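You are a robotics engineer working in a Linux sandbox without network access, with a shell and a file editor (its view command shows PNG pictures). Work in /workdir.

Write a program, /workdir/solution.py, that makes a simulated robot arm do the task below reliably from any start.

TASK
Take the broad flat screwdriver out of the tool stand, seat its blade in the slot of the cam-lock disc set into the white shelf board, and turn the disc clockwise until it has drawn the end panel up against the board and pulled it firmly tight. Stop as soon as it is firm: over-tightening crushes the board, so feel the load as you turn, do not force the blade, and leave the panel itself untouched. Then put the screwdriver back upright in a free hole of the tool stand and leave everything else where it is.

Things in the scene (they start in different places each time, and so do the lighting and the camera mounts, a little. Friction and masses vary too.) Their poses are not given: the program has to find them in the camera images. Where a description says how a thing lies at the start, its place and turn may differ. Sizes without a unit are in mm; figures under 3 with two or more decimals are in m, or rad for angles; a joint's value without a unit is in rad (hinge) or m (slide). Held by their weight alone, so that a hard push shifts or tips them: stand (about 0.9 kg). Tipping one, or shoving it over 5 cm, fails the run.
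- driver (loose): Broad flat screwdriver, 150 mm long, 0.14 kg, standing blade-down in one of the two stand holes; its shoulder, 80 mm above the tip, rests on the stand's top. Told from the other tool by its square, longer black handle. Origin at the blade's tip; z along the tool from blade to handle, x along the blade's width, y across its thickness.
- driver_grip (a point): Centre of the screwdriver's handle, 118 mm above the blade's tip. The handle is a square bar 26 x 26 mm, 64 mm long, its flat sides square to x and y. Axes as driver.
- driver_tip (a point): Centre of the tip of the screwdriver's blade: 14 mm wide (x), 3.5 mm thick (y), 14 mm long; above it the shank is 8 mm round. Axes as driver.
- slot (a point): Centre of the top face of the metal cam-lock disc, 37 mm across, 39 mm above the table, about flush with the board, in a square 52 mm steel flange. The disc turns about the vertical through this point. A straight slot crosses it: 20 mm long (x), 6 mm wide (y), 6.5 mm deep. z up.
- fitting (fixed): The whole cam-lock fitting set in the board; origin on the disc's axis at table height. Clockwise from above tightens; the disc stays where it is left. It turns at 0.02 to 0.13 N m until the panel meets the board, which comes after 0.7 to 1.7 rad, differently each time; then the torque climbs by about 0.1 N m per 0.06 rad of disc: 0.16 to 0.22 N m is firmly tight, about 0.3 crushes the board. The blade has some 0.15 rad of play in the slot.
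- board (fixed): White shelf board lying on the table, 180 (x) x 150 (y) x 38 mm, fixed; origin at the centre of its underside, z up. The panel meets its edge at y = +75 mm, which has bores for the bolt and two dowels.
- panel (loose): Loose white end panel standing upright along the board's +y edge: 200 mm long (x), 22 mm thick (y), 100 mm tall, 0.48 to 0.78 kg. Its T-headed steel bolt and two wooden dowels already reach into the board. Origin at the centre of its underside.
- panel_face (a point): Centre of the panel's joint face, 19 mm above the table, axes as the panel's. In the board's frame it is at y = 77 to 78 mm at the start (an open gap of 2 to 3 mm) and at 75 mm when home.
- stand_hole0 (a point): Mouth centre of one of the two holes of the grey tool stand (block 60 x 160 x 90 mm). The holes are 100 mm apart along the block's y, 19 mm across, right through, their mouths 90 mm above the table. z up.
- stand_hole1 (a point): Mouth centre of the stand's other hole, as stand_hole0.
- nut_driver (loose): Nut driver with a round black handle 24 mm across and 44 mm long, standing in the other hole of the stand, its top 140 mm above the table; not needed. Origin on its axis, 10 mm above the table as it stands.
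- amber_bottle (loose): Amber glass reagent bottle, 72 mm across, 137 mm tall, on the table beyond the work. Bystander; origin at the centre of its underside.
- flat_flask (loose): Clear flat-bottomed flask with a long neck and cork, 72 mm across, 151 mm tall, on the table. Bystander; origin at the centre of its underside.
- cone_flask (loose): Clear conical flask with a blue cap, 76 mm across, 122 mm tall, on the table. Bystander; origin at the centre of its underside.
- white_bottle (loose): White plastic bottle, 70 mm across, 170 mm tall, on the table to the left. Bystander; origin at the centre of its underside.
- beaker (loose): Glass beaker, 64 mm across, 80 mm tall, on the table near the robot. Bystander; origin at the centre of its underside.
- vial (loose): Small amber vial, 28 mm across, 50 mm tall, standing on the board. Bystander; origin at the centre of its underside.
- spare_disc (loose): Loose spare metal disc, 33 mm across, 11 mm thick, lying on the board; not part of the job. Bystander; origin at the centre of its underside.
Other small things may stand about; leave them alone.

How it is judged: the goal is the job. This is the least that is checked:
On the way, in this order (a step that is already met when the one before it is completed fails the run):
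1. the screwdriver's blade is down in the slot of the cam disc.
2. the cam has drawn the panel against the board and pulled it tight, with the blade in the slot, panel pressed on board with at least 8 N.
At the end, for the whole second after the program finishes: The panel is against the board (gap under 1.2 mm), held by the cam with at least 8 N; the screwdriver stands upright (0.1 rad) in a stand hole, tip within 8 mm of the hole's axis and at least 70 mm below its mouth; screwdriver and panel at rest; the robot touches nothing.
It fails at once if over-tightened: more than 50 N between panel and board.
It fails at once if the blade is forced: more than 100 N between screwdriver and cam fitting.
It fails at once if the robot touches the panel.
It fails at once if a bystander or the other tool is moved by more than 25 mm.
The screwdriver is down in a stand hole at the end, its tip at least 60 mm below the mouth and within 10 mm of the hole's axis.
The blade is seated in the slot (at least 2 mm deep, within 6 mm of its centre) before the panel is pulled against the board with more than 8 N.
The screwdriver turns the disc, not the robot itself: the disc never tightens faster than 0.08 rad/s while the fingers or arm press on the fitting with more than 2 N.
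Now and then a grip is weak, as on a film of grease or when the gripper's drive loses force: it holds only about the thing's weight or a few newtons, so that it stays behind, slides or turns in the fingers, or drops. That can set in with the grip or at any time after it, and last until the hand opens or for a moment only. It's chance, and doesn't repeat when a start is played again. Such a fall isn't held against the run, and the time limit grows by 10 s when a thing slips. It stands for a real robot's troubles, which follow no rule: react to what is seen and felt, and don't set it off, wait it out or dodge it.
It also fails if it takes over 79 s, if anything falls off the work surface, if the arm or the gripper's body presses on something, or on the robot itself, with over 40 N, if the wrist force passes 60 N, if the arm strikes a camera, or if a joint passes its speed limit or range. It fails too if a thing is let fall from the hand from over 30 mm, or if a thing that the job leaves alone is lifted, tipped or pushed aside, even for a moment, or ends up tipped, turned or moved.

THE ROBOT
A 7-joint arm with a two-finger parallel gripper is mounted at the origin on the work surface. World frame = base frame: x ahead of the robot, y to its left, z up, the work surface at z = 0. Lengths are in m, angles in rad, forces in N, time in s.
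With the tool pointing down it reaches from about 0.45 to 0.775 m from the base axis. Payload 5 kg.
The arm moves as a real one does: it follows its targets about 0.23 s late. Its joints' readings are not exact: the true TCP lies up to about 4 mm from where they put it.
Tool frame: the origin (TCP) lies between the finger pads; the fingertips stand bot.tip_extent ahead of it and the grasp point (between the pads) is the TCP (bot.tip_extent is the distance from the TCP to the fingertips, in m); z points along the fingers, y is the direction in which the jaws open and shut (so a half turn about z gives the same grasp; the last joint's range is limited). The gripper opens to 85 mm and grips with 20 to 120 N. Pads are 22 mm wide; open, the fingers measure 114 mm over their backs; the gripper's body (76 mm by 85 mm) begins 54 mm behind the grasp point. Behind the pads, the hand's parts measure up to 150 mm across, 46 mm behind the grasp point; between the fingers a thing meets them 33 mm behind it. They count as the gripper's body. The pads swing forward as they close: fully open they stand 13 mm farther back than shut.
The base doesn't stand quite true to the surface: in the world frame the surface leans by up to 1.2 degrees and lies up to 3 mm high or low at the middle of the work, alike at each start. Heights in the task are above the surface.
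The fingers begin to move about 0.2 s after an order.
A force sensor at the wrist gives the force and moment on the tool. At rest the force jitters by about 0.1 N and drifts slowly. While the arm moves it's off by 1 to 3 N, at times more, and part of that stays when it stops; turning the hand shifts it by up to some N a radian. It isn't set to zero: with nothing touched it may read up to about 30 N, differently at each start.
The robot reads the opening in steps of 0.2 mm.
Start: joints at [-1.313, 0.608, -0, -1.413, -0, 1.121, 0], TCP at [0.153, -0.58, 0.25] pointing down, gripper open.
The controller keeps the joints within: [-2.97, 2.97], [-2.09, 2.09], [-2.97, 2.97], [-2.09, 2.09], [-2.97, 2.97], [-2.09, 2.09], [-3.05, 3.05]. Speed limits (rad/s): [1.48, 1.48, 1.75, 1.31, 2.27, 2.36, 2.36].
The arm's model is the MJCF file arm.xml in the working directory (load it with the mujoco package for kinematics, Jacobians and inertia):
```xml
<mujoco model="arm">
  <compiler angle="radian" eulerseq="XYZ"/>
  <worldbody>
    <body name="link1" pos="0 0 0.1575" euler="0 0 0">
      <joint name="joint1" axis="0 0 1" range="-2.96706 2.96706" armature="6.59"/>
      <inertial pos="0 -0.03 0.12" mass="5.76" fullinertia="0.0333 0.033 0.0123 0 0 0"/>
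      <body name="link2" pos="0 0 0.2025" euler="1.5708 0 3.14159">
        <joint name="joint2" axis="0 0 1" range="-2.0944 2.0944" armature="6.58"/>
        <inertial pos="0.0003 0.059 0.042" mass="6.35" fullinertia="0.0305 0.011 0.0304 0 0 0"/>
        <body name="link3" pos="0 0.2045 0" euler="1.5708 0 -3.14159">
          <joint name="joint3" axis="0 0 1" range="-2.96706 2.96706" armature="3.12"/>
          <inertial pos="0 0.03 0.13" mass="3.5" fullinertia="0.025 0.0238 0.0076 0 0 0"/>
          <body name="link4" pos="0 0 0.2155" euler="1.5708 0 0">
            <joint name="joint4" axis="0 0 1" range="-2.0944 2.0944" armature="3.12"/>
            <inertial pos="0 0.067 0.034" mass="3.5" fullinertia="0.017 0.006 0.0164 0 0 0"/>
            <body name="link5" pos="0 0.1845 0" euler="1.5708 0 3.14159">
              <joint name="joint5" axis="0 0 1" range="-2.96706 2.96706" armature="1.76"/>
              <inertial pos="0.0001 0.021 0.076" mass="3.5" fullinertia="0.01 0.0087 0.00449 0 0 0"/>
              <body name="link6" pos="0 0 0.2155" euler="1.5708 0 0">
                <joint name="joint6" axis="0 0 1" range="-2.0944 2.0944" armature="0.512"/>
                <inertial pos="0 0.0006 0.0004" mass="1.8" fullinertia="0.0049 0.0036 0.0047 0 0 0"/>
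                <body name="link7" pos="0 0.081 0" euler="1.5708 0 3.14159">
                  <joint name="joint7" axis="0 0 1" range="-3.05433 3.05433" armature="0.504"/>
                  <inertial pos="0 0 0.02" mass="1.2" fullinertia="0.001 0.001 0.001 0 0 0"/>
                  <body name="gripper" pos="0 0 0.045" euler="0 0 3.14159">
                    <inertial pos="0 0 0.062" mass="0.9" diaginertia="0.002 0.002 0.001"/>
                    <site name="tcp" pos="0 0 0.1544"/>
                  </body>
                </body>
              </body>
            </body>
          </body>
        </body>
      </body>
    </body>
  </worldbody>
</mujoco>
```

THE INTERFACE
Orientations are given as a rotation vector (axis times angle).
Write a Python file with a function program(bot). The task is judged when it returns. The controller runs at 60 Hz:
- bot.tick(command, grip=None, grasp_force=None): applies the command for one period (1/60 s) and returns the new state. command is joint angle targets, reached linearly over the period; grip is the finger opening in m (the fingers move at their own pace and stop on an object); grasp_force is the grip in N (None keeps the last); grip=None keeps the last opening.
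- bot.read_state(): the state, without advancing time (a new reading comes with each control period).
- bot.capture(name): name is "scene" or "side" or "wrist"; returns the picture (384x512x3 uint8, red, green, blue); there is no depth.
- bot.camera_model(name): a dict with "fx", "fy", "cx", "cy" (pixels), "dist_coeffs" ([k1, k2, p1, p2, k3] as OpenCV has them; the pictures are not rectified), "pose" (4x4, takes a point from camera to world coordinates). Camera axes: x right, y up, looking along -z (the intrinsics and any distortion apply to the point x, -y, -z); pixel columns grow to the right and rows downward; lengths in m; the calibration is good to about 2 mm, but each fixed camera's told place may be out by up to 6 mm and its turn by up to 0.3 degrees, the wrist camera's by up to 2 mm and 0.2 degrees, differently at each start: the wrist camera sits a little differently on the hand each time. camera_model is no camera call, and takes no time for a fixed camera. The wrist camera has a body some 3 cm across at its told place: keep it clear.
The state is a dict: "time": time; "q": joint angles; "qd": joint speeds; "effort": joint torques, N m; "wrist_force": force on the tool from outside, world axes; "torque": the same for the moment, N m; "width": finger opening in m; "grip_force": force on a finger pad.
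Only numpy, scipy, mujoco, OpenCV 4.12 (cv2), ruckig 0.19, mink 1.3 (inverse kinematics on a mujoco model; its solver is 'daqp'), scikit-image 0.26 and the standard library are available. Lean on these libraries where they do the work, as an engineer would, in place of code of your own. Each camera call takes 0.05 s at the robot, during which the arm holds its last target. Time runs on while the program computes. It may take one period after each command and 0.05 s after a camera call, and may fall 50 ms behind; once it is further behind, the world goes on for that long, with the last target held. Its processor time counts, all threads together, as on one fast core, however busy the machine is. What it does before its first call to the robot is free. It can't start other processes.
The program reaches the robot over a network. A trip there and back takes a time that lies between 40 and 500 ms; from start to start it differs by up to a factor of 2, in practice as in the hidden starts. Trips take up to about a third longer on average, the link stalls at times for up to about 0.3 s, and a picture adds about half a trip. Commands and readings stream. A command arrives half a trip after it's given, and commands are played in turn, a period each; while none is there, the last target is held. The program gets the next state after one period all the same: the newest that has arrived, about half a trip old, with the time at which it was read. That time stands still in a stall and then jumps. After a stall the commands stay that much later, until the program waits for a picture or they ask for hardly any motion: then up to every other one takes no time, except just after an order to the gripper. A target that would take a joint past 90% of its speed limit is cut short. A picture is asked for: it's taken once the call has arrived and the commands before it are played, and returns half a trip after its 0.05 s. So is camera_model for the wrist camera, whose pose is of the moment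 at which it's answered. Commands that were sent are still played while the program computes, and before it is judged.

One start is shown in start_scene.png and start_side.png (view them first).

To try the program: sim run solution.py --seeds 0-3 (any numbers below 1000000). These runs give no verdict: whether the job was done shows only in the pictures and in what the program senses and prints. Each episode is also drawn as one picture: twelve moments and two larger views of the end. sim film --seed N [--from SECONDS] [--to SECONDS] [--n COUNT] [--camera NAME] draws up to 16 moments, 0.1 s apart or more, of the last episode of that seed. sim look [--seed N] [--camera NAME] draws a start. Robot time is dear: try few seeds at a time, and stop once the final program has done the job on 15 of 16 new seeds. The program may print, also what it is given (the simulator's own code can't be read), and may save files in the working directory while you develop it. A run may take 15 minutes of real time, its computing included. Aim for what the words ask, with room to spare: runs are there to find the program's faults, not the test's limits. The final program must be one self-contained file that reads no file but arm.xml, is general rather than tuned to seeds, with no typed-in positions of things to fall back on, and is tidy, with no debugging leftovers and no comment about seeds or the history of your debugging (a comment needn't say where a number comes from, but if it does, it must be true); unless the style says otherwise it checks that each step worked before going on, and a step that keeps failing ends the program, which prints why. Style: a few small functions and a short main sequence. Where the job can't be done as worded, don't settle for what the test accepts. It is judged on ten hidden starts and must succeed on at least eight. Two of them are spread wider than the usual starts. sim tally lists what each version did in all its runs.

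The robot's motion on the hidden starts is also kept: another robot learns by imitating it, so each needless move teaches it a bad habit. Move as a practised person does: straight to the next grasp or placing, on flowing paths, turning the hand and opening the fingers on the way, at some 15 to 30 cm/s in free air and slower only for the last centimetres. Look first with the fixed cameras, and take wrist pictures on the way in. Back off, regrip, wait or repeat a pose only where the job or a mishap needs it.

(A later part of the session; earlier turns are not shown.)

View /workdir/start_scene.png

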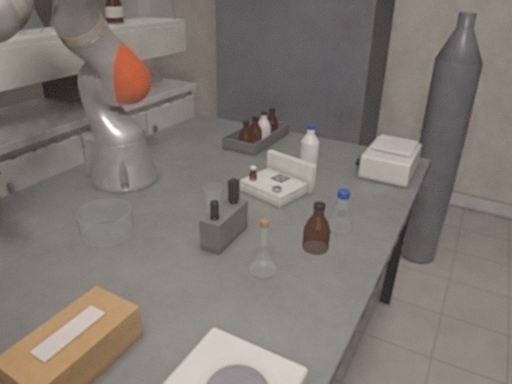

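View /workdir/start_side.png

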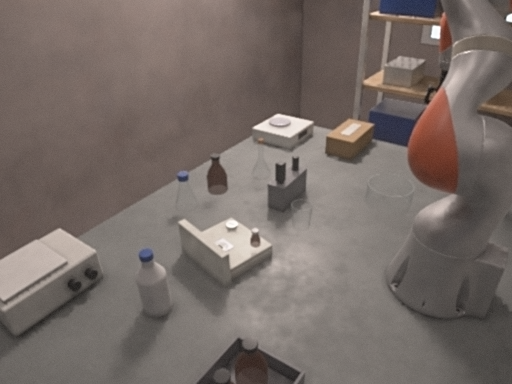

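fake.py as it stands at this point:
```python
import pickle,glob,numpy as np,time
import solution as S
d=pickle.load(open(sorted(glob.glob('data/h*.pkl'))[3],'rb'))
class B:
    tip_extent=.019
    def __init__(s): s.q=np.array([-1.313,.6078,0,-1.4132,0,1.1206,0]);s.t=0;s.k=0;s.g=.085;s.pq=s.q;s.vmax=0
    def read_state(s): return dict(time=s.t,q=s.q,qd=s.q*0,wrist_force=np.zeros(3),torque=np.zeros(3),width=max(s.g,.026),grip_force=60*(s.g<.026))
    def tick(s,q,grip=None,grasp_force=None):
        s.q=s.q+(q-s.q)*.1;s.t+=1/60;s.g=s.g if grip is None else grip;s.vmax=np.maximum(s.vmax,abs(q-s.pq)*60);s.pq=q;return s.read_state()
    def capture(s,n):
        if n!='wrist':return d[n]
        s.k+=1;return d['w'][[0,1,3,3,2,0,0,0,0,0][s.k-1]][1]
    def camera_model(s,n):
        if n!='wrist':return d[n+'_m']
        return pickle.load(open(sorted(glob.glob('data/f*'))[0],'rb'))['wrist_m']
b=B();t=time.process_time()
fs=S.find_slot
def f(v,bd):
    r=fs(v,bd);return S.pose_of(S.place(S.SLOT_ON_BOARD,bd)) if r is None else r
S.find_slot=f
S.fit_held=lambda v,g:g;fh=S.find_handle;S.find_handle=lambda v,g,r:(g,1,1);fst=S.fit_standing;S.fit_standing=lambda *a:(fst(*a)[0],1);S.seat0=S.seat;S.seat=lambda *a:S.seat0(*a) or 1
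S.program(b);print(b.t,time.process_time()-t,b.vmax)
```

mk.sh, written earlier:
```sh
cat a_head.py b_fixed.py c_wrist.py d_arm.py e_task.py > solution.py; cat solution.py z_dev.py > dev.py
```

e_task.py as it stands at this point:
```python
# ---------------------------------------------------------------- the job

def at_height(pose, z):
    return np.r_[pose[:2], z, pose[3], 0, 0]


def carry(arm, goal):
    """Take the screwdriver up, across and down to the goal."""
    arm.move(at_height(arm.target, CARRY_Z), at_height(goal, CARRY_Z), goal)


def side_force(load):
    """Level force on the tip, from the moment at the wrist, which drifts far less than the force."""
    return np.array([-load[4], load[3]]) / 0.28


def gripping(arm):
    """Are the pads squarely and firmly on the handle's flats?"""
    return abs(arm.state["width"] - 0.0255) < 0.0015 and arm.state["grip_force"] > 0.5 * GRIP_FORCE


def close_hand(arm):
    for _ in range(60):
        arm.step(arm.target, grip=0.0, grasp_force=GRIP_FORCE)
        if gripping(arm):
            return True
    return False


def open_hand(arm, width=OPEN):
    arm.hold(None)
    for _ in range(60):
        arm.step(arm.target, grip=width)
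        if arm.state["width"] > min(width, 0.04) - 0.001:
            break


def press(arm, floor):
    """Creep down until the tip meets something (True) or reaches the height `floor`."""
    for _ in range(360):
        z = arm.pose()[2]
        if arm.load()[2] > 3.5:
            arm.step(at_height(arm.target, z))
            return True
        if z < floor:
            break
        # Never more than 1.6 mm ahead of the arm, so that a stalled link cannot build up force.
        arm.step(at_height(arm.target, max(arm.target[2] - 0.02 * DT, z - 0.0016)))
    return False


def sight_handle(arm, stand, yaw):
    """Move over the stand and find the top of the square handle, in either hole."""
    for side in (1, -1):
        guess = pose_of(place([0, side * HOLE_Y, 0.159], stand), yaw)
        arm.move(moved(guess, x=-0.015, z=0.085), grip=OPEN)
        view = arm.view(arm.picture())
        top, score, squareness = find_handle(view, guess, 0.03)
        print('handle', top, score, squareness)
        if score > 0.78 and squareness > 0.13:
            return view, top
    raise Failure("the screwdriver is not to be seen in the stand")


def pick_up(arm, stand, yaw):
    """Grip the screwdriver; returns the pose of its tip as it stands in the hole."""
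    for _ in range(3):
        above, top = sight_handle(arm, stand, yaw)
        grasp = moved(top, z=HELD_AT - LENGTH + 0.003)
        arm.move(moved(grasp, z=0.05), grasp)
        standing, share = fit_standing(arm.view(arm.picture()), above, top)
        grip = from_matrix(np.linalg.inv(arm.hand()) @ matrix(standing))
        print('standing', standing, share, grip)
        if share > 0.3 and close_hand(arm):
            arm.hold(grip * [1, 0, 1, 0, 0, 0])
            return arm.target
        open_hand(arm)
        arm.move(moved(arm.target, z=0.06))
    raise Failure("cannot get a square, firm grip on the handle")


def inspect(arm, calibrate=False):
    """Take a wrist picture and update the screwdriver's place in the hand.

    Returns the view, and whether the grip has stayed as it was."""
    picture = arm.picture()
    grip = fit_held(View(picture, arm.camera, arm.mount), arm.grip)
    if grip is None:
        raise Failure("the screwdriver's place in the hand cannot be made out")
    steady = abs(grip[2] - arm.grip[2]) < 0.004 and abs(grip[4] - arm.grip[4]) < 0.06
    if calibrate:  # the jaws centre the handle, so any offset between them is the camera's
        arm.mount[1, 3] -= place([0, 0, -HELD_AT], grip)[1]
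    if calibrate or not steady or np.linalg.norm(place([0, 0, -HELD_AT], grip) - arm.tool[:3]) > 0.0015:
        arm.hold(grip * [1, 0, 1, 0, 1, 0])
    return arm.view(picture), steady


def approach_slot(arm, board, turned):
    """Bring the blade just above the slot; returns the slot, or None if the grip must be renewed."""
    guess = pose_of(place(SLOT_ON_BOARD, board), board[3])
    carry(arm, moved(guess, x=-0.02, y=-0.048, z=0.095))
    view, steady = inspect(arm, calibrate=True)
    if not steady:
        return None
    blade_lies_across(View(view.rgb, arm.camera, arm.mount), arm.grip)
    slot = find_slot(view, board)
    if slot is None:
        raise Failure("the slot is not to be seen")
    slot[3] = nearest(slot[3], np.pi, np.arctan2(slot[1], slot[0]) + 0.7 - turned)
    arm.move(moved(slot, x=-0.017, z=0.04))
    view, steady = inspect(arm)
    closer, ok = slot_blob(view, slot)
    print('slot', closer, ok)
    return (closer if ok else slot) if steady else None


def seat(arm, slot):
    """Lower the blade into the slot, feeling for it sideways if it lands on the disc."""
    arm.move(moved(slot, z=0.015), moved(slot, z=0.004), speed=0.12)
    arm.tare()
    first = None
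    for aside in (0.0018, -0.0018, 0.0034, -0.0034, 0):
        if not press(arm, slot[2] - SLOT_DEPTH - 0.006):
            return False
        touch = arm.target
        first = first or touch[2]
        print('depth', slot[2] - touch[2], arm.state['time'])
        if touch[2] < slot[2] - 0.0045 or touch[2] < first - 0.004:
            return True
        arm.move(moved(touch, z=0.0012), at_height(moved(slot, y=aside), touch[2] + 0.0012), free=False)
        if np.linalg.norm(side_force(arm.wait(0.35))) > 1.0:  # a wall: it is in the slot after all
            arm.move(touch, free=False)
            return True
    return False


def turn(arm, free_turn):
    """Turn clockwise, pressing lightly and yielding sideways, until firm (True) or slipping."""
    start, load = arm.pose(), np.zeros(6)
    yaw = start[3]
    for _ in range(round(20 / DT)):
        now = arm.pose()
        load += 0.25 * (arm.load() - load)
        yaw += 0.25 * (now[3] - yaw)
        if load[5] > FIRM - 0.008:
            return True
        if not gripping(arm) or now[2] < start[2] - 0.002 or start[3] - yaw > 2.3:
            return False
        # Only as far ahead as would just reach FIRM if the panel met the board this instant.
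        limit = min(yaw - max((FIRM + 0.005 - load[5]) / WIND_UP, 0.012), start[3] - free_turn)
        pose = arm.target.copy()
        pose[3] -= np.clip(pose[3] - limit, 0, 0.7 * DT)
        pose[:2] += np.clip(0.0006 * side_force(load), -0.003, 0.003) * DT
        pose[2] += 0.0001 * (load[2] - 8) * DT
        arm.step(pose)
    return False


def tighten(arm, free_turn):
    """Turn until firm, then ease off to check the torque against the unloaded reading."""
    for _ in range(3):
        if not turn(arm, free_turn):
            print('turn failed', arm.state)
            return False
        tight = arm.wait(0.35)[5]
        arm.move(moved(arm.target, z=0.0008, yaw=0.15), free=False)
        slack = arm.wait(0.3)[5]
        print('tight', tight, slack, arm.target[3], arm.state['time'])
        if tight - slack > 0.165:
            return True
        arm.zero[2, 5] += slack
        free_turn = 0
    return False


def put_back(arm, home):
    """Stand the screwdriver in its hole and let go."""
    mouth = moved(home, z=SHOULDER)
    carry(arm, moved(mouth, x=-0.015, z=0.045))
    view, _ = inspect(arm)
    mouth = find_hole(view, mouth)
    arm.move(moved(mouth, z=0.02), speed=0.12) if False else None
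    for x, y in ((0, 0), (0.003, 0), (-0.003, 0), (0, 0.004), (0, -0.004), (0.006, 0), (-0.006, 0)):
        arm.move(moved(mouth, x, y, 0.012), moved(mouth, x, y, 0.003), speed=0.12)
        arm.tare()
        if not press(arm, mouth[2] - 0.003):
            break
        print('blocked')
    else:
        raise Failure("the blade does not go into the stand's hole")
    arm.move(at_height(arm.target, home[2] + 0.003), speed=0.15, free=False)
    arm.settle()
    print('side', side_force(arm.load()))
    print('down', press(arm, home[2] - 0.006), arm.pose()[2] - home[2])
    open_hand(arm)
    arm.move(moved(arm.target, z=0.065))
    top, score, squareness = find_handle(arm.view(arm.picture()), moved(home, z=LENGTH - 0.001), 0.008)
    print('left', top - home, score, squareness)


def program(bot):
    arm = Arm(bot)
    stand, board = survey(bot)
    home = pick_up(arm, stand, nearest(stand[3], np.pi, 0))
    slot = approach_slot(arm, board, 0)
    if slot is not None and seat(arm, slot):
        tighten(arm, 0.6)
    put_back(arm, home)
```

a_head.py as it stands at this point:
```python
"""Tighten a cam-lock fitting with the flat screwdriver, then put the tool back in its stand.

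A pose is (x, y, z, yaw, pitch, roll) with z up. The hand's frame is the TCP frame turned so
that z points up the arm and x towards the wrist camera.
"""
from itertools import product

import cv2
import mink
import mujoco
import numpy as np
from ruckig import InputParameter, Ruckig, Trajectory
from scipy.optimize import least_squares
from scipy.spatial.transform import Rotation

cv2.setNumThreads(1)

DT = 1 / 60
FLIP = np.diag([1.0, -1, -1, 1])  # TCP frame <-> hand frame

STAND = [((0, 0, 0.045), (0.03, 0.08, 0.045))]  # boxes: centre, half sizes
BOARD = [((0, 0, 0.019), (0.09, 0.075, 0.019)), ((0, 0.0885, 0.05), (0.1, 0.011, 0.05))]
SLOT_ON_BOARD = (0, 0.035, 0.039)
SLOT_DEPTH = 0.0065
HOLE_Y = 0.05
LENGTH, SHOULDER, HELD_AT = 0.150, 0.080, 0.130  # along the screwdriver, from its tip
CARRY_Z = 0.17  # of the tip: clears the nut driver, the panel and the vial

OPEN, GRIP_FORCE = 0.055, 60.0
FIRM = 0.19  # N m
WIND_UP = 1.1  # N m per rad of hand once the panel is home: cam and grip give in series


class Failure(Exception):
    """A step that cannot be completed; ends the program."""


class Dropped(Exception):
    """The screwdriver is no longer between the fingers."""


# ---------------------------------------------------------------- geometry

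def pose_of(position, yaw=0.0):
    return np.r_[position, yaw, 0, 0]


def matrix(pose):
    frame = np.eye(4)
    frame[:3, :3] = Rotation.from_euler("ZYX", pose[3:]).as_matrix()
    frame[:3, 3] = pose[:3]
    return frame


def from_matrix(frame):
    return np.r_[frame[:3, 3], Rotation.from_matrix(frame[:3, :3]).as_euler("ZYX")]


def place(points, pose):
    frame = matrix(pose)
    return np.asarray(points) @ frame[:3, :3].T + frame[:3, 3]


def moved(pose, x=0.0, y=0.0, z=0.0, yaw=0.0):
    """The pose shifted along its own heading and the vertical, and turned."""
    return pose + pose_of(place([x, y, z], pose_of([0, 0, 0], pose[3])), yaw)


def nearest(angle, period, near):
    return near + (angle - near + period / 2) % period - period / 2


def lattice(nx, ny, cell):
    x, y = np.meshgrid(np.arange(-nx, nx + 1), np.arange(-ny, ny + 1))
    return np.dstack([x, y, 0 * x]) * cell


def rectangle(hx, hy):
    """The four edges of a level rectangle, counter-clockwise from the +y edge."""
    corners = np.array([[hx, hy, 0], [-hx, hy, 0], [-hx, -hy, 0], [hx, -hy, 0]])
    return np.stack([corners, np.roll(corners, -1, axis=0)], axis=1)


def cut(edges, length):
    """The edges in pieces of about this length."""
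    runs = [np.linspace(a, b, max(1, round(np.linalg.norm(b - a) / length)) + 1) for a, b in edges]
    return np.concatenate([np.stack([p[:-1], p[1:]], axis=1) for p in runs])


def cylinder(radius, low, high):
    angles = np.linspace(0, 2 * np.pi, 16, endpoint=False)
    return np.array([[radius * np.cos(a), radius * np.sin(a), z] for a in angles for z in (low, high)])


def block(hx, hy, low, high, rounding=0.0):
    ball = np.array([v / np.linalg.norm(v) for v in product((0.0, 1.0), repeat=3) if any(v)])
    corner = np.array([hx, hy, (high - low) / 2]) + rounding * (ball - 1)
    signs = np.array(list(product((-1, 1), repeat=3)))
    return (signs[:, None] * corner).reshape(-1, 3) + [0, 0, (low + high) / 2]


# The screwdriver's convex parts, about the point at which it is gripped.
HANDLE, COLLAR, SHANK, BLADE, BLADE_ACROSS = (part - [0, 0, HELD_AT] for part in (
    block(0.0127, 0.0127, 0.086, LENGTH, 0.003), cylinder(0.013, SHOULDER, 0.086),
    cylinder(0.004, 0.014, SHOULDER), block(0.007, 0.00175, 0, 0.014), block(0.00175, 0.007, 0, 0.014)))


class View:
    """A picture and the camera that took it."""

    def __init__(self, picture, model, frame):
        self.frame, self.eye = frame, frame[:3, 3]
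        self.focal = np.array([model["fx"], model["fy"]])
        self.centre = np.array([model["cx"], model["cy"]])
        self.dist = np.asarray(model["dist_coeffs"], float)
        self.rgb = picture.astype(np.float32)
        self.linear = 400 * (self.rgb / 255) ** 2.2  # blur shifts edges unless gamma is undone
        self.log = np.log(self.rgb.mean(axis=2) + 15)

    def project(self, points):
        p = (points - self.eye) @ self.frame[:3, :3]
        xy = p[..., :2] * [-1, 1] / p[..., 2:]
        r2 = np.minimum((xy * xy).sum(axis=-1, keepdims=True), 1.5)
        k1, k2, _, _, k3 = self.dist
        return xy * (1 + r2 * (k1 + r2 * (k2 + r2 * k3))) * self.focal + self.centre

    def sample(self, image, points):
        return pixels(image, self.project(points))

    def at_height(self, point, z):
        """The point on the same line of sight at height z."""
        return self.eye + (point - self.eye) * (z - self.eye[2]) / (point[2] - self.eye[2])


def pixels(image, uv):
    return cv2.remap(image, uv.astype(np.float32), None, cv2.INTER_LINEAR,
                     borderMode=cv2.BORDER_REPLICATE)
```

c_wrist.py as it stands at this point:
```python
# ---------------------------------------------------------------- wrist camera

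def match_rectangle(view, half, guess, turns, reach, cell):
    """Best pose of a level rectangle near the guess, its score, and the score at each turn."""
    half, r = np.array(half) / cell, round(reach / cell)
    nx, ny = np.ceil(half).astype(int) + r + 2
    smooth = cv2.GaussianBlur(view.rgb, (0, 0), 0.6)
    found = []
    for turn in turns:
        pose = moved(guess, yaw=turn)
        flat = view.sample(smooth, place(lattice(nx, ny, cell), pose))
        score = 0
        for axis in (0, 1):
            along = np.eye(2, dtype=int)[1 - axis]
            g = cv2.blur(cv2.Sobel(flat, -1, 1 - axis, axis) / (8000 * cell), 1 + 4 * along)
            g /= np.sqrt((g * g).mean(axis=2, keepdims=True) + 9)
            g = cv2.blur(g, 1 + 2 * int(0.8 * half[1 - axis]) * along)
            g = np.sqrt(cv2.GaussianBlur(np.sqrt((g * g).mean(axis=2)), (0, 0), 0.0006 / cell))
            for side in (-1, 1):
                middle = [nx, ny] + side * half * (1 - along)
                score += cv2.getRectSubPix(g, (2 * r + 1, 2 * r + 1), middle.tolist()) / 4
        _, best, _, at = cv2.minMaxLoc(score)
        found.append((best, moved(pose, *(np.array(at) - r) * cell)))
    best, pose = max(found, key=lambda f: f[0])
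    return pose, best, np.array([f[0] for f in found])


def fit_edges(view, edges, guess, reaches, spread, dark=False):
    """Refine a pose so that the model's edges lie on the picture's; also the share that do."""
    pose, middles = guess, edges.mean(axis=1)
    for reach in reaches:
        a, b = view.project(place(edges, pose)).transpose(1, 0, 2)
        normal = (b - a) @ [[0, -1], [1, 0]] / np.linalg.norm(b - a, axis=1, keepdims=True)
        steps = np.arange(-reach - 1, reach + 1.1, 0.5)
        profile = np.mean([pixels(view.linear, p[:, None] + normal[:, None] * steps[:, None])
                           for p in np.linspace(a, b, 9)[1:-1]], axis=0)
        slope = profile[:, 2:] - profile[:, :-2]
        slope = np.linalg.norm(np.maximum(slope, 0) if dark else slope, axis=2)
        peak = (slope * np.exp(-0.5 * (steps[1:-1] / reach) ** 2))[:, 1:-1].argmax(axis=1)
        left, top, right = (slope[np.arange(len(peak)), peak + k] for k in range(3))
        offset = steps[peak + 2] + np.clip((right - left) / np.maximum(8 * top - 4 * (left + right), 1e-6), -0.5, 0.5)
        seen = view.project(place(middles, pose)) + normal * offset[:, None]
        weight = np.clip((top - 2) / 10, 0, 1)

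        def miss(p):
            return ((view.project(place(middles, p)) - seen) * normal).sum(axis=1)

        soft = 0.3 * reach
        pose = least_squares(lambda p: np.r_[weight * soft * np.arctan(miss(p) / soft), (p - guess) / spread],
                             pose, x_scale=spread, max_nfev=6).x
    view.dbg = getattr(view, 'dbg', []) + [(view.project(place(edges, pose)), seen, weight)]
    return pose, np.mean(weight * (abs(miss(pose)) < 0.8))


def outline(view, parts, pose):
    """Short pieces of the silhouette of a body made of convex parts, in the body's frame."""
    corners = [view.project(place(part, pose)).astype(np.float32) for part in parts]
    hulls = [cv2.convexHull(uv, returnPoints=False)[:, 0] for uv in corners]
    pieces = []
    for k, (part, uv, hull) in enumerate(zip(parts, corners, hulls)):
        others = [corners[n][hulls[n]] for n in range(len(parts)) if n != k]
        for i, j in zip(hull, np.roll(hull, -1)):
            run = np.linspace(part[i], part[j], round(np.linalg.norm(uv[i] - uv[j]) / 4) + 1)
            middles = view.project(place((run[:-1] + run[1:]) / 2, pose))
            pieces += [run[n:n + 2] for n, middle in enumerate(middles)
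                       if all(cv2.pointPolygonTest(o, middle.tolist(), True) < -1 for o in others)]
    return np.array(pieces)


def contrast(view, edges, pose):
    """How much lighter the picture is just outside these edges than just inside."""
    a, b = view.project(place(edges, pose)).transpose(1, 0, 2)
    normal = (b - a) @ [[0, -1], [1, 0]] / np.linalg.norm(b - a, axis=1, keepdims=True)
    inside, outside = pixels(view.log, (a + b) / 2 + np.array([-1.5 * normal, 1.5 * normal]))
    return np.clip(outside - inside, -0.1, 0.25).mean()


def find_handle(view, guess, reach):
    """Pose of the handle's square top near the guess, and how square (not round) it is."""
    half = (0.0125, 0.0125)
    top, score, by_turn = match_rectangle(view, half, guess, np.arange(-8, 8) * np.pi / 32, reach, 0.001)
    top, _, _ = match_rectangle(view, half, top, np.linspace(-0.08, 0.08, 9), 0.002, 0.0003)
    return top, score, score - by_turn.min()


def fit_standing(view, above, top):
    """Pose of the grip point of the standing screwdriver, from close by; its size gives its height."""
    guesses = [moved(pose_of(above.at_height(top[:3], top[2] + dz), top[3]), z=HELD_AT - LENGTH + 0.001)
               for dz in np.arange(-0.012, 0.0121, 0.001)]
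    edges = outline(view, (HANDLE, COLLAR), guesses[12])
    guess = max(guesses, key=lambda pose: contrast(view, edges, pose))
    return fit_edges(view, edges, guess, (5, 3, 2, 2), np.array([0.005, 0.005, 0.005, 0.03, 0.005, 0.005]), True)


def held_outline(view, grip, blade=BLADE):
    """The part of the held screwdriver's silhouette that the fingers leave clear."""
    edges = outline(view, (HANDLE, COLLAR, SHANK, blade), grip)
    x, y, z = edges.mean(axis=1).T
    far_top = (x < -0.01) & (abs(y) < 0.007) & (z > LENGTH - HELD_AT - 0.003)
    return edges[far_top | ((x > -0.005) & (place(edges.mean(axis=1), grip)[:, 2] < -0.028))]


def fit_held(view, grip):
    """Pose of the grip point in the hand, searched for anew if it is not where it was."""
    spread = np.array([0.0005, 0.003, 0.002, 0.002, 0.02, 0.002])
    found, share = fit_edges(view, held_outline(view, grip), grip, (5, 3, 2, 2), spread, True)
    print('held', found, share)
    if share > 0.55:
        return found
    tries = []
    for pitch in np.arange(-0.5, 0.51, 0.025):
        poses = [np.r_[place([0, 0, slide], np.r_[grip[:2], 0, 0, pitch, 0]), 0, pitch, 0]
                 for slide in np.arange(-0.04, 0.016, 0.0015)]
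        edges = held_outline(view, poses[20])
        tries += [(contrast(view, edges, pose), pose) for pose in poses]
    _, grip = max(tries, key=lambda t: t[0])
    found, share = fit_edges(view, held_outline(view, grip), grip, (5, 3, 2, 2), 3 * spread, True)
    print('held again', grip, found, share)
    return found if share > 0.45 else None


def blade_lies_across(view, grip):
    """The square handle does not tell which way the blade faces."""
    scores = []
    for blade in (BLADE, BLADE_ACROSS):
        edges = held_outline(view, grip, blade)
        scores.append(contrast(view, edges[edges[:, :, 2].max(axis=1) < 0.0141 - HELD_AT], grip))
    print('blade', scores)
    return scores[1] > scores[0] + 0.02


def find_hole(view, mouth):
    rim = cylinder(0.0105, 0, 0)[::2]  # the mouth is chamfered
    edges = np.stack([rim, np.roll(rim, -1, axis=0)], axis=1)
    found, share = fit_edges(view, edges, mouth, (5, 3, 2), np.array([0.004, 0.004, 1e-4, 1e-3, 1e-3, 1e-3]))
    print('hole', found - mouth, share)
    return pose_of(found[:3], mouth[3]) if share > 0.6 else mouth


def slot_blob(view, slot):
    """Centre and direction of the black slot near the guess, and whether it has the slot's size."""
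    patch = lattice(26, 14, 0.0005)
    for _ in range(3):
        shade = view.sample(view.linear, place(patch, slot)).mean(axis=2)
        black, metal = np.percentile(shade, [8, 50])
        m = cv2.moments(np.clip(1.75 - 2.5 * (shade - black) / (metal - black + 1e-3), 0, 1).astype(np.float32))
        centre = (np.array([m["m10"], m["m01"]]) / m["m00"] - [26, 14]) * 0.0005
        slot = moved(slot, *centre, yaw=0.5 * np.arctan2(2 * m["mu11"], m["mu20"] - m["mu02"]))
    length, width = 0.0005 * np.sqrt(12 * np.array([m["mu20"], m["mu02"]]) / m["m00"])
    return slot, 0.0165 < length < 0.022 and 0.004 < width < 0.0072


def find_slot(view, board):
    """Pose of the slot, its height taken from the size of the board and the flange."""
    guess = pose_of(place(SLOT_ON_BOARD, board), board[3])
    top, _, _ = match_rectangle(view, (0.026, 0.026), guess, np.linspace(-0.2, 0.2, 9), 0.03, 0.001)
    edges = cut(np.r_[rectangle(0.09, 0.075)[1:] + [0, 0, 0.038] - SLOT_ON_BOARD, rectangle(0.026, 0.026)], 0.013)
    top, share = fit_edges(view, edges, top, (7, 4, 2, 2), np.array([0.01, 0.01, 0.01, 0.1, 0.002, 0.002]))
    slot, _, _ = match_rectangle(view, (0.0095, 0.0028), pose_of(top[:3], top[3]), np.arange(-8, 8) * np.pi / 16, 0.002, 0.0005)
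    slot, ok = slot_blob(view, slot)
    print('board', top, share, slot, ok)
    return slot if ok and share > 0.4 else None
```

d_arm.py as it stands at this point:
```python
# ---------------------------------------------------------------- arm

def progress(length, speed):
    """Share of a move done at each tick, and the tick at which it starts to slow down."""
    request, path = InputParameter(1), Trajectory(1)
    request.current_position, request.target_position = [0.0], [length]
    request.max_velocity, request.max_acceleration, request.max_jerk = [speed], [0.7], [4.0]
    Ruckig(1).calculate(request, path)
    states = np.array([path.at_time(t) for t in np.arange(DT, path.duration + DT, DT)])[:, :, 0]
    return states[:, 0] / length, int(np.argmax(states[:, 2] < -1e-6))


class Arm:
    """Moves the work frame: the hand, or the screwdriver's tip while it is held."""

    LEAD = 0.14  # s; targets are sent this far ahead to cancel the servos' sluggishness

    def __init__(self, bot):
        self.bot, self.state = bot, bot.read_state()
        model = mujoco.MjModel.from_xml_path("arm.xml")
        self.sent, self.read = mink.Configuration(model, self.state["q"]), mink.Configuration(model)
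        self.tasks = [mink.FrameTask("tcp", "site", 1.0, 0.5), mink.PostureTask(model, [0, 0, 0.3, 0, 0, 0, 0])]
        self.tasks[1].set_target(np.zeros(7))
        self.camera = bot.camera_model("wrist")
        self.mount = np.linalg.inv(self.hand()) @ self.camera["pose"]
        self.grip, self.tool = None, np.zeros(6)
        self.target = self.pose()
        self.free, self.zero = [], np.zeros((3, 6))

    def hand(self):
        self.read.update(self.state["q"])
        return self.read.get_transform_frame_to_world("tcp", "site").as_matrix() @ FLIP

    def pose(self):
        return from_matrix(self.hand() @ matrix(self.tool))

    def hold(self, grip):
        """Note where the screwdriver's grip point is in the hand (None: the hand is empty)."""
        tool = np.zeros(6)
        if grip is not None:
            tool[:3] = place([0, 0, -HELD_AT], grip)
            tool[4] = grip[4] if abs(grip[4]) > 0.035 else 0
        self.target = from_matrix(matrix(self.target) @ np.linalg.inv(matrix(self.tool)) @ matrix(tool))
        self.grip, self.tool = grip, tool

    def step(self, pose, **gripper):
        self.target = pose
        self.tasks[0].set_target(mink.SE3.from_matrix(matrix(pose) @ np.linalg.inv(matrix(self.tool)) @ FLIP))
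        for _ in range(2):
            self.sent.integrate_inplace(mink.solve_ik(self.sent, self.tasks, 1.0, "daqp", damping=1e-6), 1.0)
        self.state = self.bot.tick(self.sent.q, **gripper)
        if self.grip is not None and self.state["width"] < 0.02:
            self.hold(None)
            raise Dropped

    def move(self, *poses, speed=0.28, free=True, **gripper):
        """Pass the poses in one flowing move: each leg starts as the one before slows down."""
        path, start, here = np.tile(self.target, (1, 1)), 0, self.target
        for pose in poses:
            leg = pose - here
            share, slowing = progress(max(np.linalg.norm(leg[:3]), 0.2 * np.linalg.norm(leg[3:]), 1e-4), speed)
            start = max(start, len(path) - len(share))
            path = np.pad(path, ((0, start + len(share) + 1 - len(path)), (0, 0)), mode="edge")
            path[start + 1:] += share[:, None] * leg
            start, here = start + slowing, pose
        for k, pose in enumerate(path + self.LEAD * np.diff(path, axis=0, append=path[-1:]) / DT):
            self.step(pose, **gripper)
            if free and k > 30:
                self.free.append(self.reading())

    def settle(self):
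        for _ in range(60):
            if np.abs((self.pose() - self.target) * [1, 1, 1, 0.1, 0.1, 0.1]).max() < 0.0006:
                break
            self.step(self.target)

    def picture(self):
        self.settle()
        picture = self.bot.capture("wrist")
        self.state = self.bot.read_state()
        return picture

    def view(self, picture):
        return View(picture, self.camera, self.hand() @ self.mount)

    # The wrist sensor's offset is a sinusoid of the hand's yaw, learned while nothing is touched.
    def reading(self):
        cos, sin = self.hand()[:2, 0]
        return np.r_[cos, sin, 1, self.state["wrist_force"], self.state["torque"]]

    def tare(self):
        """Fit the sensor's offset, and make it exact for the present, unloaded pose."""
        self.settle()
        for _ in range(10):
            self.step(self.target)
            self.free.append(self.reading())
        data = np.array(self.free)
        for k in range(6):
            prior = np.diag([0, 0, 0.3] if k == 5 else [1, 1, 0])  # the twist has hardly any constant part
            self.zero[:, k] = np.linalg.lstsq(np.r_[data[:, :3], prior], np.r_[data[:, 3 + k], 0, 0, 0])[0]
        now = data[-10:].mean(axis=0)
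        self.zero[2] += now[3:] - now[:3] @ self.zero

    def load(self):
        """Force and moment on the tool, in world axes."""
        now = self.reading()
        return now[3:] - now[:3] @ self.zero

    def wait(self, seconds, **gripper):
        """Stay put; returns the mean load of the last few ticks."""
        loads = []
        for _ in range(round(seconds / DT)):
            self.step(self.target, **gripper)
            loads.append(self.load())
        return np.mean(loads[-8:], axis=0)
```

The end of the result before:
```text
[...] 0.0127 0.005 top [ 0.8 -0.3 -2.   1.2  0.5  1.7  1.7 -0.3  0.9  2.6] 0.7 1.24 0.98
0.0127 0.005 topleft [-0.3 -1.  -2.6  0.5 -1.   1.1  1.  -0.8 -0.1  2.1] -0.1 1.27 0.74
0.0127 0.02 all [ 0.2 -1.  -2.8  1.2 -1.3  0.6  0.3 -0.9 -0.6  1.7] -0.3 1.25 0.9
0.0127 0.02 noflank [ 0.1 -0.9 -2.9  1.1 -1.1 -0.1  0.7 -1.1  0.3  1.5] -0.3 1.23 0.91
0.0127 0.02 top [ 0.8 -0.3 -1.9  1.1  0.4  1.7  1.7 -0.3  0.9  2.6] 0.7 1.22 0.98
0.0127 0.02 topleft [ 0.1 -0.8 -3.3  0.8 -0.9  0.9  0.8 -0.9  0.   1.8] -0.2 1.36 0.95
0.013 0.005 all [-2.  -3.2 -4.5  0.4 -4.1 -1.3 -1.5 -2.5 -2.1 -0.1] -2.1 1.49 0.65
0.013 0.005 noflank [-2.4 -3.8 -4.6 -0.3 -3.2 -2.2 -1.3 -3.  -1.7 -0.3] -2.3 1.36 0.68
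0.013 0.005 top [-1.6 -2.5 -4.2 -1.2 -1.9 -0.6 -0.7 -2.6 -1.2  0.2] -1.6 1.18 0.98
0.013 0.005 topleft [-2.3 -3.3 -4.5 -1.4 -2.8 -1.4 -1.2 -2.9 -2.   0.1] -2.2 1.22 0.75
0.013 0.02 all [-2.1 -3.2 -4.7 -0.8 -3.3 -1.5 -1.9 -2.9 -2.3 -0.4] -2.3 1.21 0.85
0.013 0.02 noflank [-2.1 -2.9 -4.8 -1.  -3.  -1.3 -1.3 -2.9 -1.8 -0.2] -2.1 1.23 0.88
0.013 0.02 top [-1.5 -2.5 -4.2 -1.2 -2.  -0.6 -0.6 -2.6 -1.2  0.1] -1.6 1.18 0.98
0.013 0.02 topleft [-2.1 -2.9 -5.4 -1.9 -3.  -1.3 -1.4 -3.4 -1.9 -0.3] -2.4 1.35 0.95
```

```bash
cd /workdir; sed -i 's/np.array(\[0.005, 0.005, 0.005, 0.03, 0.005, 0.005\])/np.array([0.005, 0.005, 0.005, 0.03, 0.02, 0.02])/' c_wrist.py; sed -i 's/0.2 \* np.linalg.norm(leg\[3:\])/0.23 * np.linalg.norm(leg[3:])/' d_arm.py
python - <<'E'
s=open('e_task.py').read()
s=s.replace("squareness > 0.13","squareness > 0.1").replace("share > 0.3 and","share > 0.4 and")
s=s[:s.index("def inspect")]+'''def inspect(arm, calibrate=False):
    """Take a wrist picture and update the screwdriver's place in the hand; returns the view."""
    picture = arm.picture()
    grip = fit_held(View(picture, arm.camera, arm.mount), arm.grip)
    if grip is None:
        raise Failure("the screwdriver's place in the hand cannot be made out")
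    tip = place([0, 0, -HELD_AT], grip)
    if calibrate:  # the jaws centre the handle, so any offset between them is the camera's
        arm.mount[1, 3] -= tip[1]
    if calibrate or np.linalg.norm(tip - arm.tool[:3]) > 0.0015:
        arm.hold(grip * [1, 0, 1, 0, 1, 0])
    return arm.view(picture)


def sight_slot(arm, board):
    """Carry the screwdriver over the board, whose white shows up the blade, and find the slot.

    Returns None if the blade lies across the jaws."""
    guess = pose_of(place(SLOT_ON_BOARD, board), board[3])
    for aside in (-0.048, -0.065):
        carry(arm, moved(guess, x=-0.02, y=aside, z=0.095))
        view = inspect(arm, calibrate=True)
        if blade_lies_across(View(view.rgb, arm.camera, arm.mount), arm.grip):
            return None
        slot = find_slot(view, board)
        if slot is not None:
            return slot
    raise Failure("the slot is not to be seen")


def regrip(arm, floor):
    """Renew a slipping grip while the blade stands on the cam at the height `floor`."""
    print("the grip is slipping: renewing it")
    twist = max(arm.state["width"] - 0.0255, 0) / 0.02
    arm.move(moved(at_height(arm.pose(), arm.target[2]), yaw=twist + 0.1), free=False)
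    upright = at_height(arm.target, floor + HELD_AT)
    for _ in range(2):
        open_hand(arm, 0.033)
        arm.move(upright, free=False)
        arm.settle()
        if close_hand(arm):
            return arm.hold(np.zeros(6))
    raise Failure("the grip cannot be renewed")


def seat(arm, slot):
    """Lower the blade into the slot, feeling for it sideways if it lands on the disc."""
    arm.move(moved(slot, x=-0.017, z=0.04))
    closer, ok = slot_blob(inspect(arm), slot)
    print('slot', closer, ok)
    slot = closer if ok else slot
    arm.move(moved(slot, z=0.015), moved(slot, z=0.004), speed=0.12)
    arm.tare()
    touches = []
    for aside in (0.0018, -0.0018, 0.0034, -0.0034, 0):
        if not press(arm, slot[2] - SLOT_DEPTH - 0.006):
            regrip(arm, slot[2] - SLOT_DEPTH)
            return False
        touch = arm.target
        touches.append(touch[2])
        print('depth', slot[2] - touch[2], arm.state['time'])
        if touch[2] < max(slot[2], touches[0]) - 0.004:
            return True
        arm.move(moved(touch, z=0.0012), at_height(moved(slot, y=aside), touch[2] + 0.0012), free=False)
        if np.linalg.norm(side_force(arm.wait(0.35))) > 1.0:  # a wall: it is in the slot after all
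            arm.move(touch, free=False)
            return True
    return False


def turn(arm, free_until, last):
    """Turn clockwise, pressing lightly and yielding sideways: "firm", "slipping" or "loose".

    The panel cannot be home before the yaw `free_until`, and must be by the yaw `last`."""
    start, load = arm.pose(), np.zeros(6)
    yaw = start[3]
    for _ in range(round(20 / DT)):
        now = arm.pose()
        load += 0.25 * (arm.load() - load)
        yaw += 0.25 * (now[3] - yaw)
        if load[5] > FIRM - 0.008:
            return "firm"
        if not gripping(arm) or now[2] < start[2] - 0.002:
            return "slipping"
        if yaw < last or arm.state["q"][6] > 2.95:
            break
        # Only as far ahead as would just reach FIRM if the panel met the board this instant.
        limit = min(yaw - max((FIRM + 0.005 - load[5]) / WIND_UP, 0.012), free_until)
        pose = arm.target.copy()
        pose[3] -= np.clip(pose[3] - limit, 0, 0.7 * DT)
        pose[:2] += np.clip(0.0006 * side_force(load), -0.003, 0.003) * DT
        pose[2] += 0.0001 * (load[2] - PUSH) * DT
        arm.step(pose)
    return "loose"


def tighten(arm, start_yaw):
    """Turn until firm, then ease off and check the torque against the unloaded reading."""
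    floor = arm.target[2]
    slipping = abs(arm.grip[2]) > 0.012 or abs(arm.grip[4]) > 0.06
    for _ in range(4):
        if slipping:
            regrip(arm, floor)
        outcome = turn(arm, start_yaw - 0.6, start_yaw - 2.3)
        print(outcome, arm.target[3] - start_yaw, arm.state['time'])
        if outcome == "loose":
            break
        slipping = outcome == "slipping"
        if outcome == "firm":
            loaded = arm.wait(0.35)
            arm.move(moved(arm.target, z=0.0008, yaw=0.15), free=False)
            eased = arm.wait(0.3)
            torque, slipping = loaded[5] - eased[5], loaded[2] < PUSH / 2
            print('tight', loaded, eased)
            if torque > 0.165:
                print(f"tightened to {torque:.2f} N m")
                if slipping:
                    regrip(arm, floor)
                return True
            arm.zero[2, 5] += eased[5]
    return False


def fasten(arm, board):
    """Seat the blade and tighten the cam; False if the screwdriver must be gripped the other way."""
    start_yaw = None
    for _ in range(3):
        slot = sight_slot(arm, board)
        if slot is None:
            return False
        if start_yaw is None:  # of the slot's two directions, one that leaves the wrist room to turn
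            start_yaw = nearest(slot[3], np.pi, np.arctan2(slot[1], slot[0]) + 0.75)
        slot[3] = nearest(slot[3], np.pi, start_yaw - 0.9)
        if seat(arm, slot) and tighten(arm, start_yaw):
            return True
    raise Failure("the blade does not seat, or the cam does not come tight")


def put_back(arm, home):
    """Stand the screwdriver in its hole and let go."""
    mouth = moved(home, z=SHOULDER)
    carry(arm, moved(mouth, x=-0.015, z=0.045))
    mouth = find_hole(inspect(arm), mouth)
    for x, y in ((0, 0), (0.003, 0), (-0.003, 0), (0, 0.004), (0, -0.004), (0.006, 0), (-0.006, 0)):
        arm.move(moved(mouth, x, y, 0.012), moved(mouth, x, y, 0.003), speed=0.12)
        arm.tare()
        if not press(arm, mouth[2] - 0.003):
            break
        print('blocked')
    else:
        raise Failure("the blade does not go into the stand's hole")
    arm.move(at_height(arm.target, home[2] + 0.003), speed=0.15, free=False)
    arm.settle()
    print('down', press(arm, home[2] - 0.006), arm.pose()[2] - home[2])
    open_hand(arm)
    arm.move(moved(arm.target, z=0.02), moved(home, z=LENGTH + 0.045))


def is_standing(arm, home):
    view = arm.view(arm.picture())
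    _, score, squareness = find_handle(view, moved(home, z=LENGTH - 0.001), 0.008)
    print('left', score, squareness)
    return score > 0.78 and squareness > 0.1


def do_job(arm):
    stand, board = survey(arm.bot)
    yaw, tight = nearest(stand[3], np.pi, 0), False
    for _ in range(4):
        try:
            home = pick_up(arm, stand, yaw)
            tight = tight or fasten(arm, board)
            put_back(arm, home)
        except Dropped:
            print("the screwdriver slid out of the fingers: looking for it in the stand")
            arm.move(at_height(arm.target, max(arm.target[2], 0.24)), grip=OPEN)
            continue
        if tight and is_standing(arm, home):
            return
        if not tight:
            yaw = home[3] + np.pi / 2
    raise Failure("the screwdriver keeps slipping away")


def program(bot):
    try:
        do_job(Arm(bot))
        print("done: the panel is tight and the screwdriver is back in its stand")
    except Failure as reason:
        print(f"stopped: {reason}")
'''
open('e_task.py','w').write(s)
s=open('a_head.py').read()
s=s.replace("FIRM = 0.19","PUSH = 8.0  # N on the blade while turning\nFIRM = 0.19")
open('a_head.py','w').write(s)
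E
sh mk.sh; python fake.py | tail -5; mv data/r*.pkl old/; sim run dev.py --seeds 16-27 > log1.txt; grep -vE "held \[|blade \[|handle \[|drawn|board \[|slot \[" log1.txt | cut -c1-170
```

```text
hole [ 1.72650541e-03  1.27657338e-03  7.23790361e-09 -1.08063891e-10
 -1.76830615e-07  1.98119230e-07] 0.32333285
down False -0.0060545333873136264
handle [ 0.545      -0.32830127  0.159       1.04719755  0.          0.        ] 1 1
standing [ 0.54713434 -0.32637646  0.14719885  1.0467989  -0.00153333 -0.00585369] 1 [ 0.00275111 -0.00083902  0.00464629 -0.00039629 -0.00153333 -0.00585369]
seed 16: ran (28.27 s, 0.76 s of it while the program computed)
  peaks (forces smoothed over 0.04 s; joint_speed as a share of its limit): {'wrist_N': 15.48, 'joint_speed': 0.39}
  printed:
    data/r216328801.pkl
    standing [ 0.4795 -0.3911  0.1466 -0.3231  0.0075 -0.032 ] 0.85398984 [ 0.0016 -0.0003  0.0049  0.0111  0.0073 -0.0321]
    depth 0.006001401198654888 12.0583
    firm -1.1619545418741195 15.5583
    tight [-0.1172  0.3855  2.4068  0.0821 -0.0311  0.1878] [-0.0171 -0.1237 -1.6326  0.0364 -0.0421  0.0006]
    tightened to 0.19 N m
    the grip is slipping: renewing it
    hole [-0.0008 -0.0017  0.     -0.     -0.     -0.    ] 0.9375
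    down True 0.0018833001233576618
    left 0.9791759848594666 0.1818341612815857
    done: the panel is tight and the screwdriver is back in its stand
seed 17: ran (28.73 s, 0.74 s of it while the program computed)
  peaks (forces smoothed over 0.04 s; joint_speed as a share of its limit): {'wrist_N': 19.2, 'joint_speed': 0.41}
  printed:
    data/r216327250.pkl
    standing [ 0.4058 -0.4186  0.1479 -0.6225  0.0032 -0.0244] 0.96350753 [ 0.0023 -0.0007  0.0063  0.0128  0.0031 -0.0245]
    depth 0.006330163267211003 12.025
    firm -1.4770888615943571 17.0583
    tight [ 1.9938  1.7435  7.2108  0.0798 -0.1202  0.1967] [ 2.1146  1.6519 -1.7542  0.0868 -0.2241  0.0016]
    tightened to 0.20 N m
    hole [-0.0012 -0.0005  0.      0.     -0.     -0.    ] 1.0
    down True -0.0006055812801454286
    left 0.9543891549110413 0.26740193367004395
    done: the panel is tight and the screwdriver is back in its stand
seed 18: ran (29.12 s, 0.76 s of it while the program computed)
  peaks (forces smoothed over 0.04 s; joint_speed as a share of its limit): {'wrist_N': 18.81, 'joint_speed': 0.55}
  printed:
    data/r216327554.pkl
    standing [ 0.4984 -0.266   0.1449 -0.3825  0.0078 -0.0268] 0.98571426 [ 0.0022 -0.0003  0.0032  0.0164  0.0077 -0.0268]
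    depth 0.007079588545946945 12.775
    firm -1.5103887133043603 17.7583
    tight [ 1.5039  0.3251  8.2244  0.0115 -0.0373  0.1961] [ 1.213   0.3756 -1.5607 -0.001  -0.0361  0.016 ]
    tightened to 0.18 N m
    hole [-0.0005 -0.0002 -0.      0.     -0.     -0.    ] 1.0
    down True -0.0006229814440634474
    left 0.9596799612045288 0.24563521146774292
    done: the panel is tight and the screwdriver is back in its stand
seed 19: ran (29.8 s, 0.72 s of it while the program computed)
  peaks (forces smoothed over 0.04 s; joint_speed as a share of its limit): {'wrist_N': 17.96, 'joint_speed': 0.58}
  printed:
    data/r216327884.pkl
    standing [ 0.358  -0.448   0.1464  0.0495  0.0078 -0.0313] 0.85984254 [ 0.0021 -0.0006  0.0048  0.0025  0.0078 -0.0314]
    depth 0.007781757000587114 12.4583
    firm -1.6663967264031194 17.8417
    tight [1.0571 3.3685 7.8389 0.0945 0.0259 0.1842] [ 1.347   2.8473 -2.0746  0.0537 -0.2001  0.0084]
    tightened to 0.18 N m
    hole [ 0.0001 -0.0024  0.     -0.      0.      0.    ] 0.875
    down True -0.00039453439238149035
    left 0.9611695408821106 0.21517783403396606
    done: the panel is tight and the screwdriver is back in its stand
seed 20: ran (26.74 s, 0.8 s of it while the program computed)
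  peaks (forces smoothed over 0.04 s; joint_speed as a share of its limit): {'wrist_N': 18.38, 'joint_speed': 0.38}
  printed:
    data/r216412863.pkl
    standing [ 0.5461 -0.2287  0.1429 -0.5735  0.0024 -0.0269] 0.97940916 [ 0.0003  0.0001  0.0013  0.0018  0.0022 -0.0269]
    depth 0.0057606712207494415 12.0167
    firm -1.2834600342095062 15.8333
    tight [0.2275 1.1207 8.3272 0.0544 0.0464 0.1975] [ 0.4468  0.9693 -1.5483  0.1102 -0.0999  0.0088]
    tightened to 0.19 N m
    hole [-0.0004 -0.0003  0.     -0.      0.     -0.    ] 0.8125
    down True -0.0003257737262430671
    left 0.9465522766113281 0.16845852136611938
    done: the panel is tight and the screwdriver is back in its stand
seed 21: ran (30.09 s, 0.78 s of it while the program computed)
  peaks (forces smoothed over 0.04 s; joint_speed as a share of its limit): {'wrist_N': 25.9, 'joint_speed': 0.7}
  printed:
    data/r216419331.pkl
    standing [ 0.4306 -0.225   0.1437 -0.1877  0.0091 -0.0304] 0.9126067 [ 0.0002 -0.0002  0.002   0.0018  0.009  -0.0304]
    depth 0.006915448812034951 12.5417
    firm -1.8565155550341492 18.675
    tight [ 1.2002  0.6137  7.6076  0.0182 -0.0689  0.1989] [ 1.7853  0.8381 -0.9351  0.1043 -0.2554  0.0001]
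    tightened to 0.20 N m
    hole [ 0.0004 -0.0003  0.      0.      0.      0.    ] 0.9375
    down True -0.0003108276212779315
    left 0.9374713897705078 0.28720366954803467
    done: the panel is tight and the screwdriver is back in its stand
seed 22: ran (28.82 s, 0.94 s of it while the program computed)
  peaks (forces smoothed over 0.04 s; joint_speed as a share of its limit): {'wrist_N': 19.15, 'joint_speed': 0.66}
  printed:
    data/r216423187.pkl
    standing [ 0.4922 -0.3382  0.1438 -0.2157  0.0077 -0.0302] 0.8726823 [ 0.0002 -0.0003  0.0022 -0.0063  0.0075 -0.0303]
    depth 0.0076971757794289455 12.2583
    firm -1.815313153674506 17.9917
    tight [ 0.215  -0.1108  7.9431  0.1697  0.0232  0.1899] [ 1.007  -0.2301 -1.0891  0.1169 -0.2426  0.0061]
    tightened to 0.18 N m
    hole [ 0.0005  0.0002 -0.     -0.      0.     -0.    ] 1.0
    down True -0.0003005323978625407
    left 0.9340806603431702 0.31848669052124023
    done: the panel is tight and the screwdriver is back in its stand
seed 23: ran (11.12 s, 0.66 s of it while the program computed)
  peaks (forces smoothed over 0.04 s; joint_speed as a share of its limit): {'wrist_N': 3.42, 'joint_speed': 0.34}
  printed:
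    data/r216425313.pkl
    standing [ 0.5948 -0.2629  0.1431  0.2501  0.0078 -0.0285] 0.7414228 [-0.0001  0.0002  0.0015  0.0142  0.0076 -0.0286]
    stopped: the slot is not to be seen
seed 24: ran (29.9 s, 0.7 s of it while the program computed)
  peaks (forces smoothed over 0.04 s; joint_speed as a share of its limit): {'wrist_N': 18.81, 'joint_speed': 0.52}
  printed:
    data/r216460348.pkl
    standing [ 0.5785 -0.3667  0.1441 -0.1861  0.0084 -0.0255] 0.9900577 [ 0.0011 -0.0011  0.0025  0.0104  0.0083 -0.0256]
    depth 0.007449418396910157 13.1167
    firm -1.5029811129424477 17.7333
    tight [ 1.5802  1.6502  7.5803  0.0538 -0.0137  0.1859] [ 2.1803  0.9741 -0.41    0.0393 -0.2121 -0.0069]
    tightened to 0.19 N m
    hole [-0.0007 -0.0018  0.      0.     -0.     -0.    ] 1.0
    down True -0.0006196896327878842
    left 0.9657883644104004 0.22619277238845825
    done: the panel is tight and the screwdriver is back in its stand
seed 25: ran (27.37 s, 0.77 s of it while the program computed)
  peaks (forces smoothed over 0.04 s; joint_speed as a share of its limit): {'wrist_N': 20.57, 'joint_speed': 0.53}
  printed:
    data/r216495574.pkl
    standing [ 0.4556 -0.3355  0.1444 -0.3168  0.0042 -0.0265] 0.8886698 [ 0.0017 -0.      0.0027  0.0244  0.004  -0.0265]
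    depth 0.006849611462044672 12.0083
    firm -1.3774978154510014 16.1917
    tight [0.6866 0.9873 8.3802 0.103  0.0931 0.196 ] [ 1.0318  0.7774 -2.0666  0.0541 -0.0819 -0.0029]
    tightened to 0.20 N m
    hole [ 0.0001 -0.0014  0.      0.      0.     -0.    ] 0.9375
    down True -0.00037688640382557703
    left 0.9353819489479065 0.24364620447158813
    done: the panel is tight and the screwdriver is back in its stand
seed 26: ran (27.75 s, 0.76 s of it while the program computed)
  peaks (forces smoothed over 0.04 s; joint_speed as a share of its limit): {'wrist_N': 15.48, 'joint_speed': 0.46}
  printed:
    data/r216508406.pkl
    standing [ 0.5734 -0.3782  0.1455 -0.1553  0.0126 -0.0241] 0.98571426 [ 0.0011 -0.0002  0.0038  0.0011  0.0124 -0.0242]
    depth 0.006177100877017838 12.175
    firm -1.4677909185089655 16.5417
    tight [ 1.1101  0.0961  8.5483 -0.0241  0.0232  0.2034] [ 1.056   0.0974 -1.3841  0.0124 -0.0322  0.0004]
    tightened to 0.20 N m
    hole [-0.0012 -0.0004 -0.     -0.     -0.      0.    ] 1.0
    down True -0.00011841404063062111
    left 0.9792054891586304 0.2866349220275879
    done: the panel is tight and the screwdriver is back in its stand
seed 27: ran (41.57 s, 0.96 s of it while the program computed)
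  peaks (forces smoothed over 0.04 s; joint_speed as a share of its limit): {'wrist_N': 16.98, 'joint_speed': 0.69}
  printed:
    data/r216511184.pkl
    standing [ 0.6509 -0.1886  0.14    0.2825  0.0121 -0.0309] 0.8857143 [-0.0006  0.0002 -0.0017  0.0078  0.012  -0.031 ]
    depth 0.009204115810256541 12.65
    firm -1.5897805289159952 17.6
    tight [ 1.0715  0.5647  7.0217  0.0439 -0.031   0.1838] [ 0.9325  0.481  -1.3202  0.0858 -0.0208  0.0078]
    tightened to 0.18 N m
    held again [-0.0198  0.     -0.0351  0.      0.5     0.    ] [-0.0196 -0.0007 -0.0369 -0.0002  0.495   0.0004] 1.0
    hole [ 0.0002 -0.0001  0.     -0.      0.      0.    ] 1.0
    down False -0.006044184456813567
    left 0.7037235498428345 0.0782167911529541
    standing [ 0.6721 -0.1915  0.151   0.1034  0.0131 -0.0155] 0.26834756 [ 0.0015  0.0007  0.0094  0.0052  0.0129 -0.0156]
    standing [ 0.6713 -0.1929  0.1508  0.0468  0.0072 -0.0003] 0.3060182 [-0.001  -0.0004  0.0091  0.0086  0.007  -0.0004]
    standing [ 0.6697 -0.1912  0.1456  0.2624 -0.0029  0.0372] 0.41083047 [-0.0006 -0.0005  0.004  -0.0123 -0.003   0.0371]
    stopped: cannot get a square, firm grip on the handle
12 run
Traceback (most recent call last):
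  File "/workdir/fake.py", line 22, in <module>
    S.program(b);print(b.t,time.process_time()-t,b.vmax)
    ~~~~~~~~~^^^
  File "/workdir/solution.py", line 782, in program
    do_job(Arm(bot))
    ~~~~~~^^^^^^^^^^
  File "/workdir/solution.py", line 767, in do_job
    tight = tight or fasten(arm, board)
                     ~~~~~~^^^^^^^^^^^^
  File "/workdir/solution.py", line 723, in fasten
    slot = sight_slot(arm, board)
  File "/workdir/solution.py", line 617, in sight_slot
    view = inspect(arm, calibrate=True)
  File "/workdir/solution.py", line 598, in inspect
    picture = arm.picture()
  File "/workdir/solution.py", line 476, in picture
    picture = self.bot.capture("wrist")
  File "/workdir/fake.py", line 12, in capture
    s.k+=1;return d['w'][[0,1,3,3,2,0,0,0,0,0][s.k-1]][1]
                         ~~~~~~~~~~~~~~~~~~~~~^^^^^^^
IndexError: list index out of range
```

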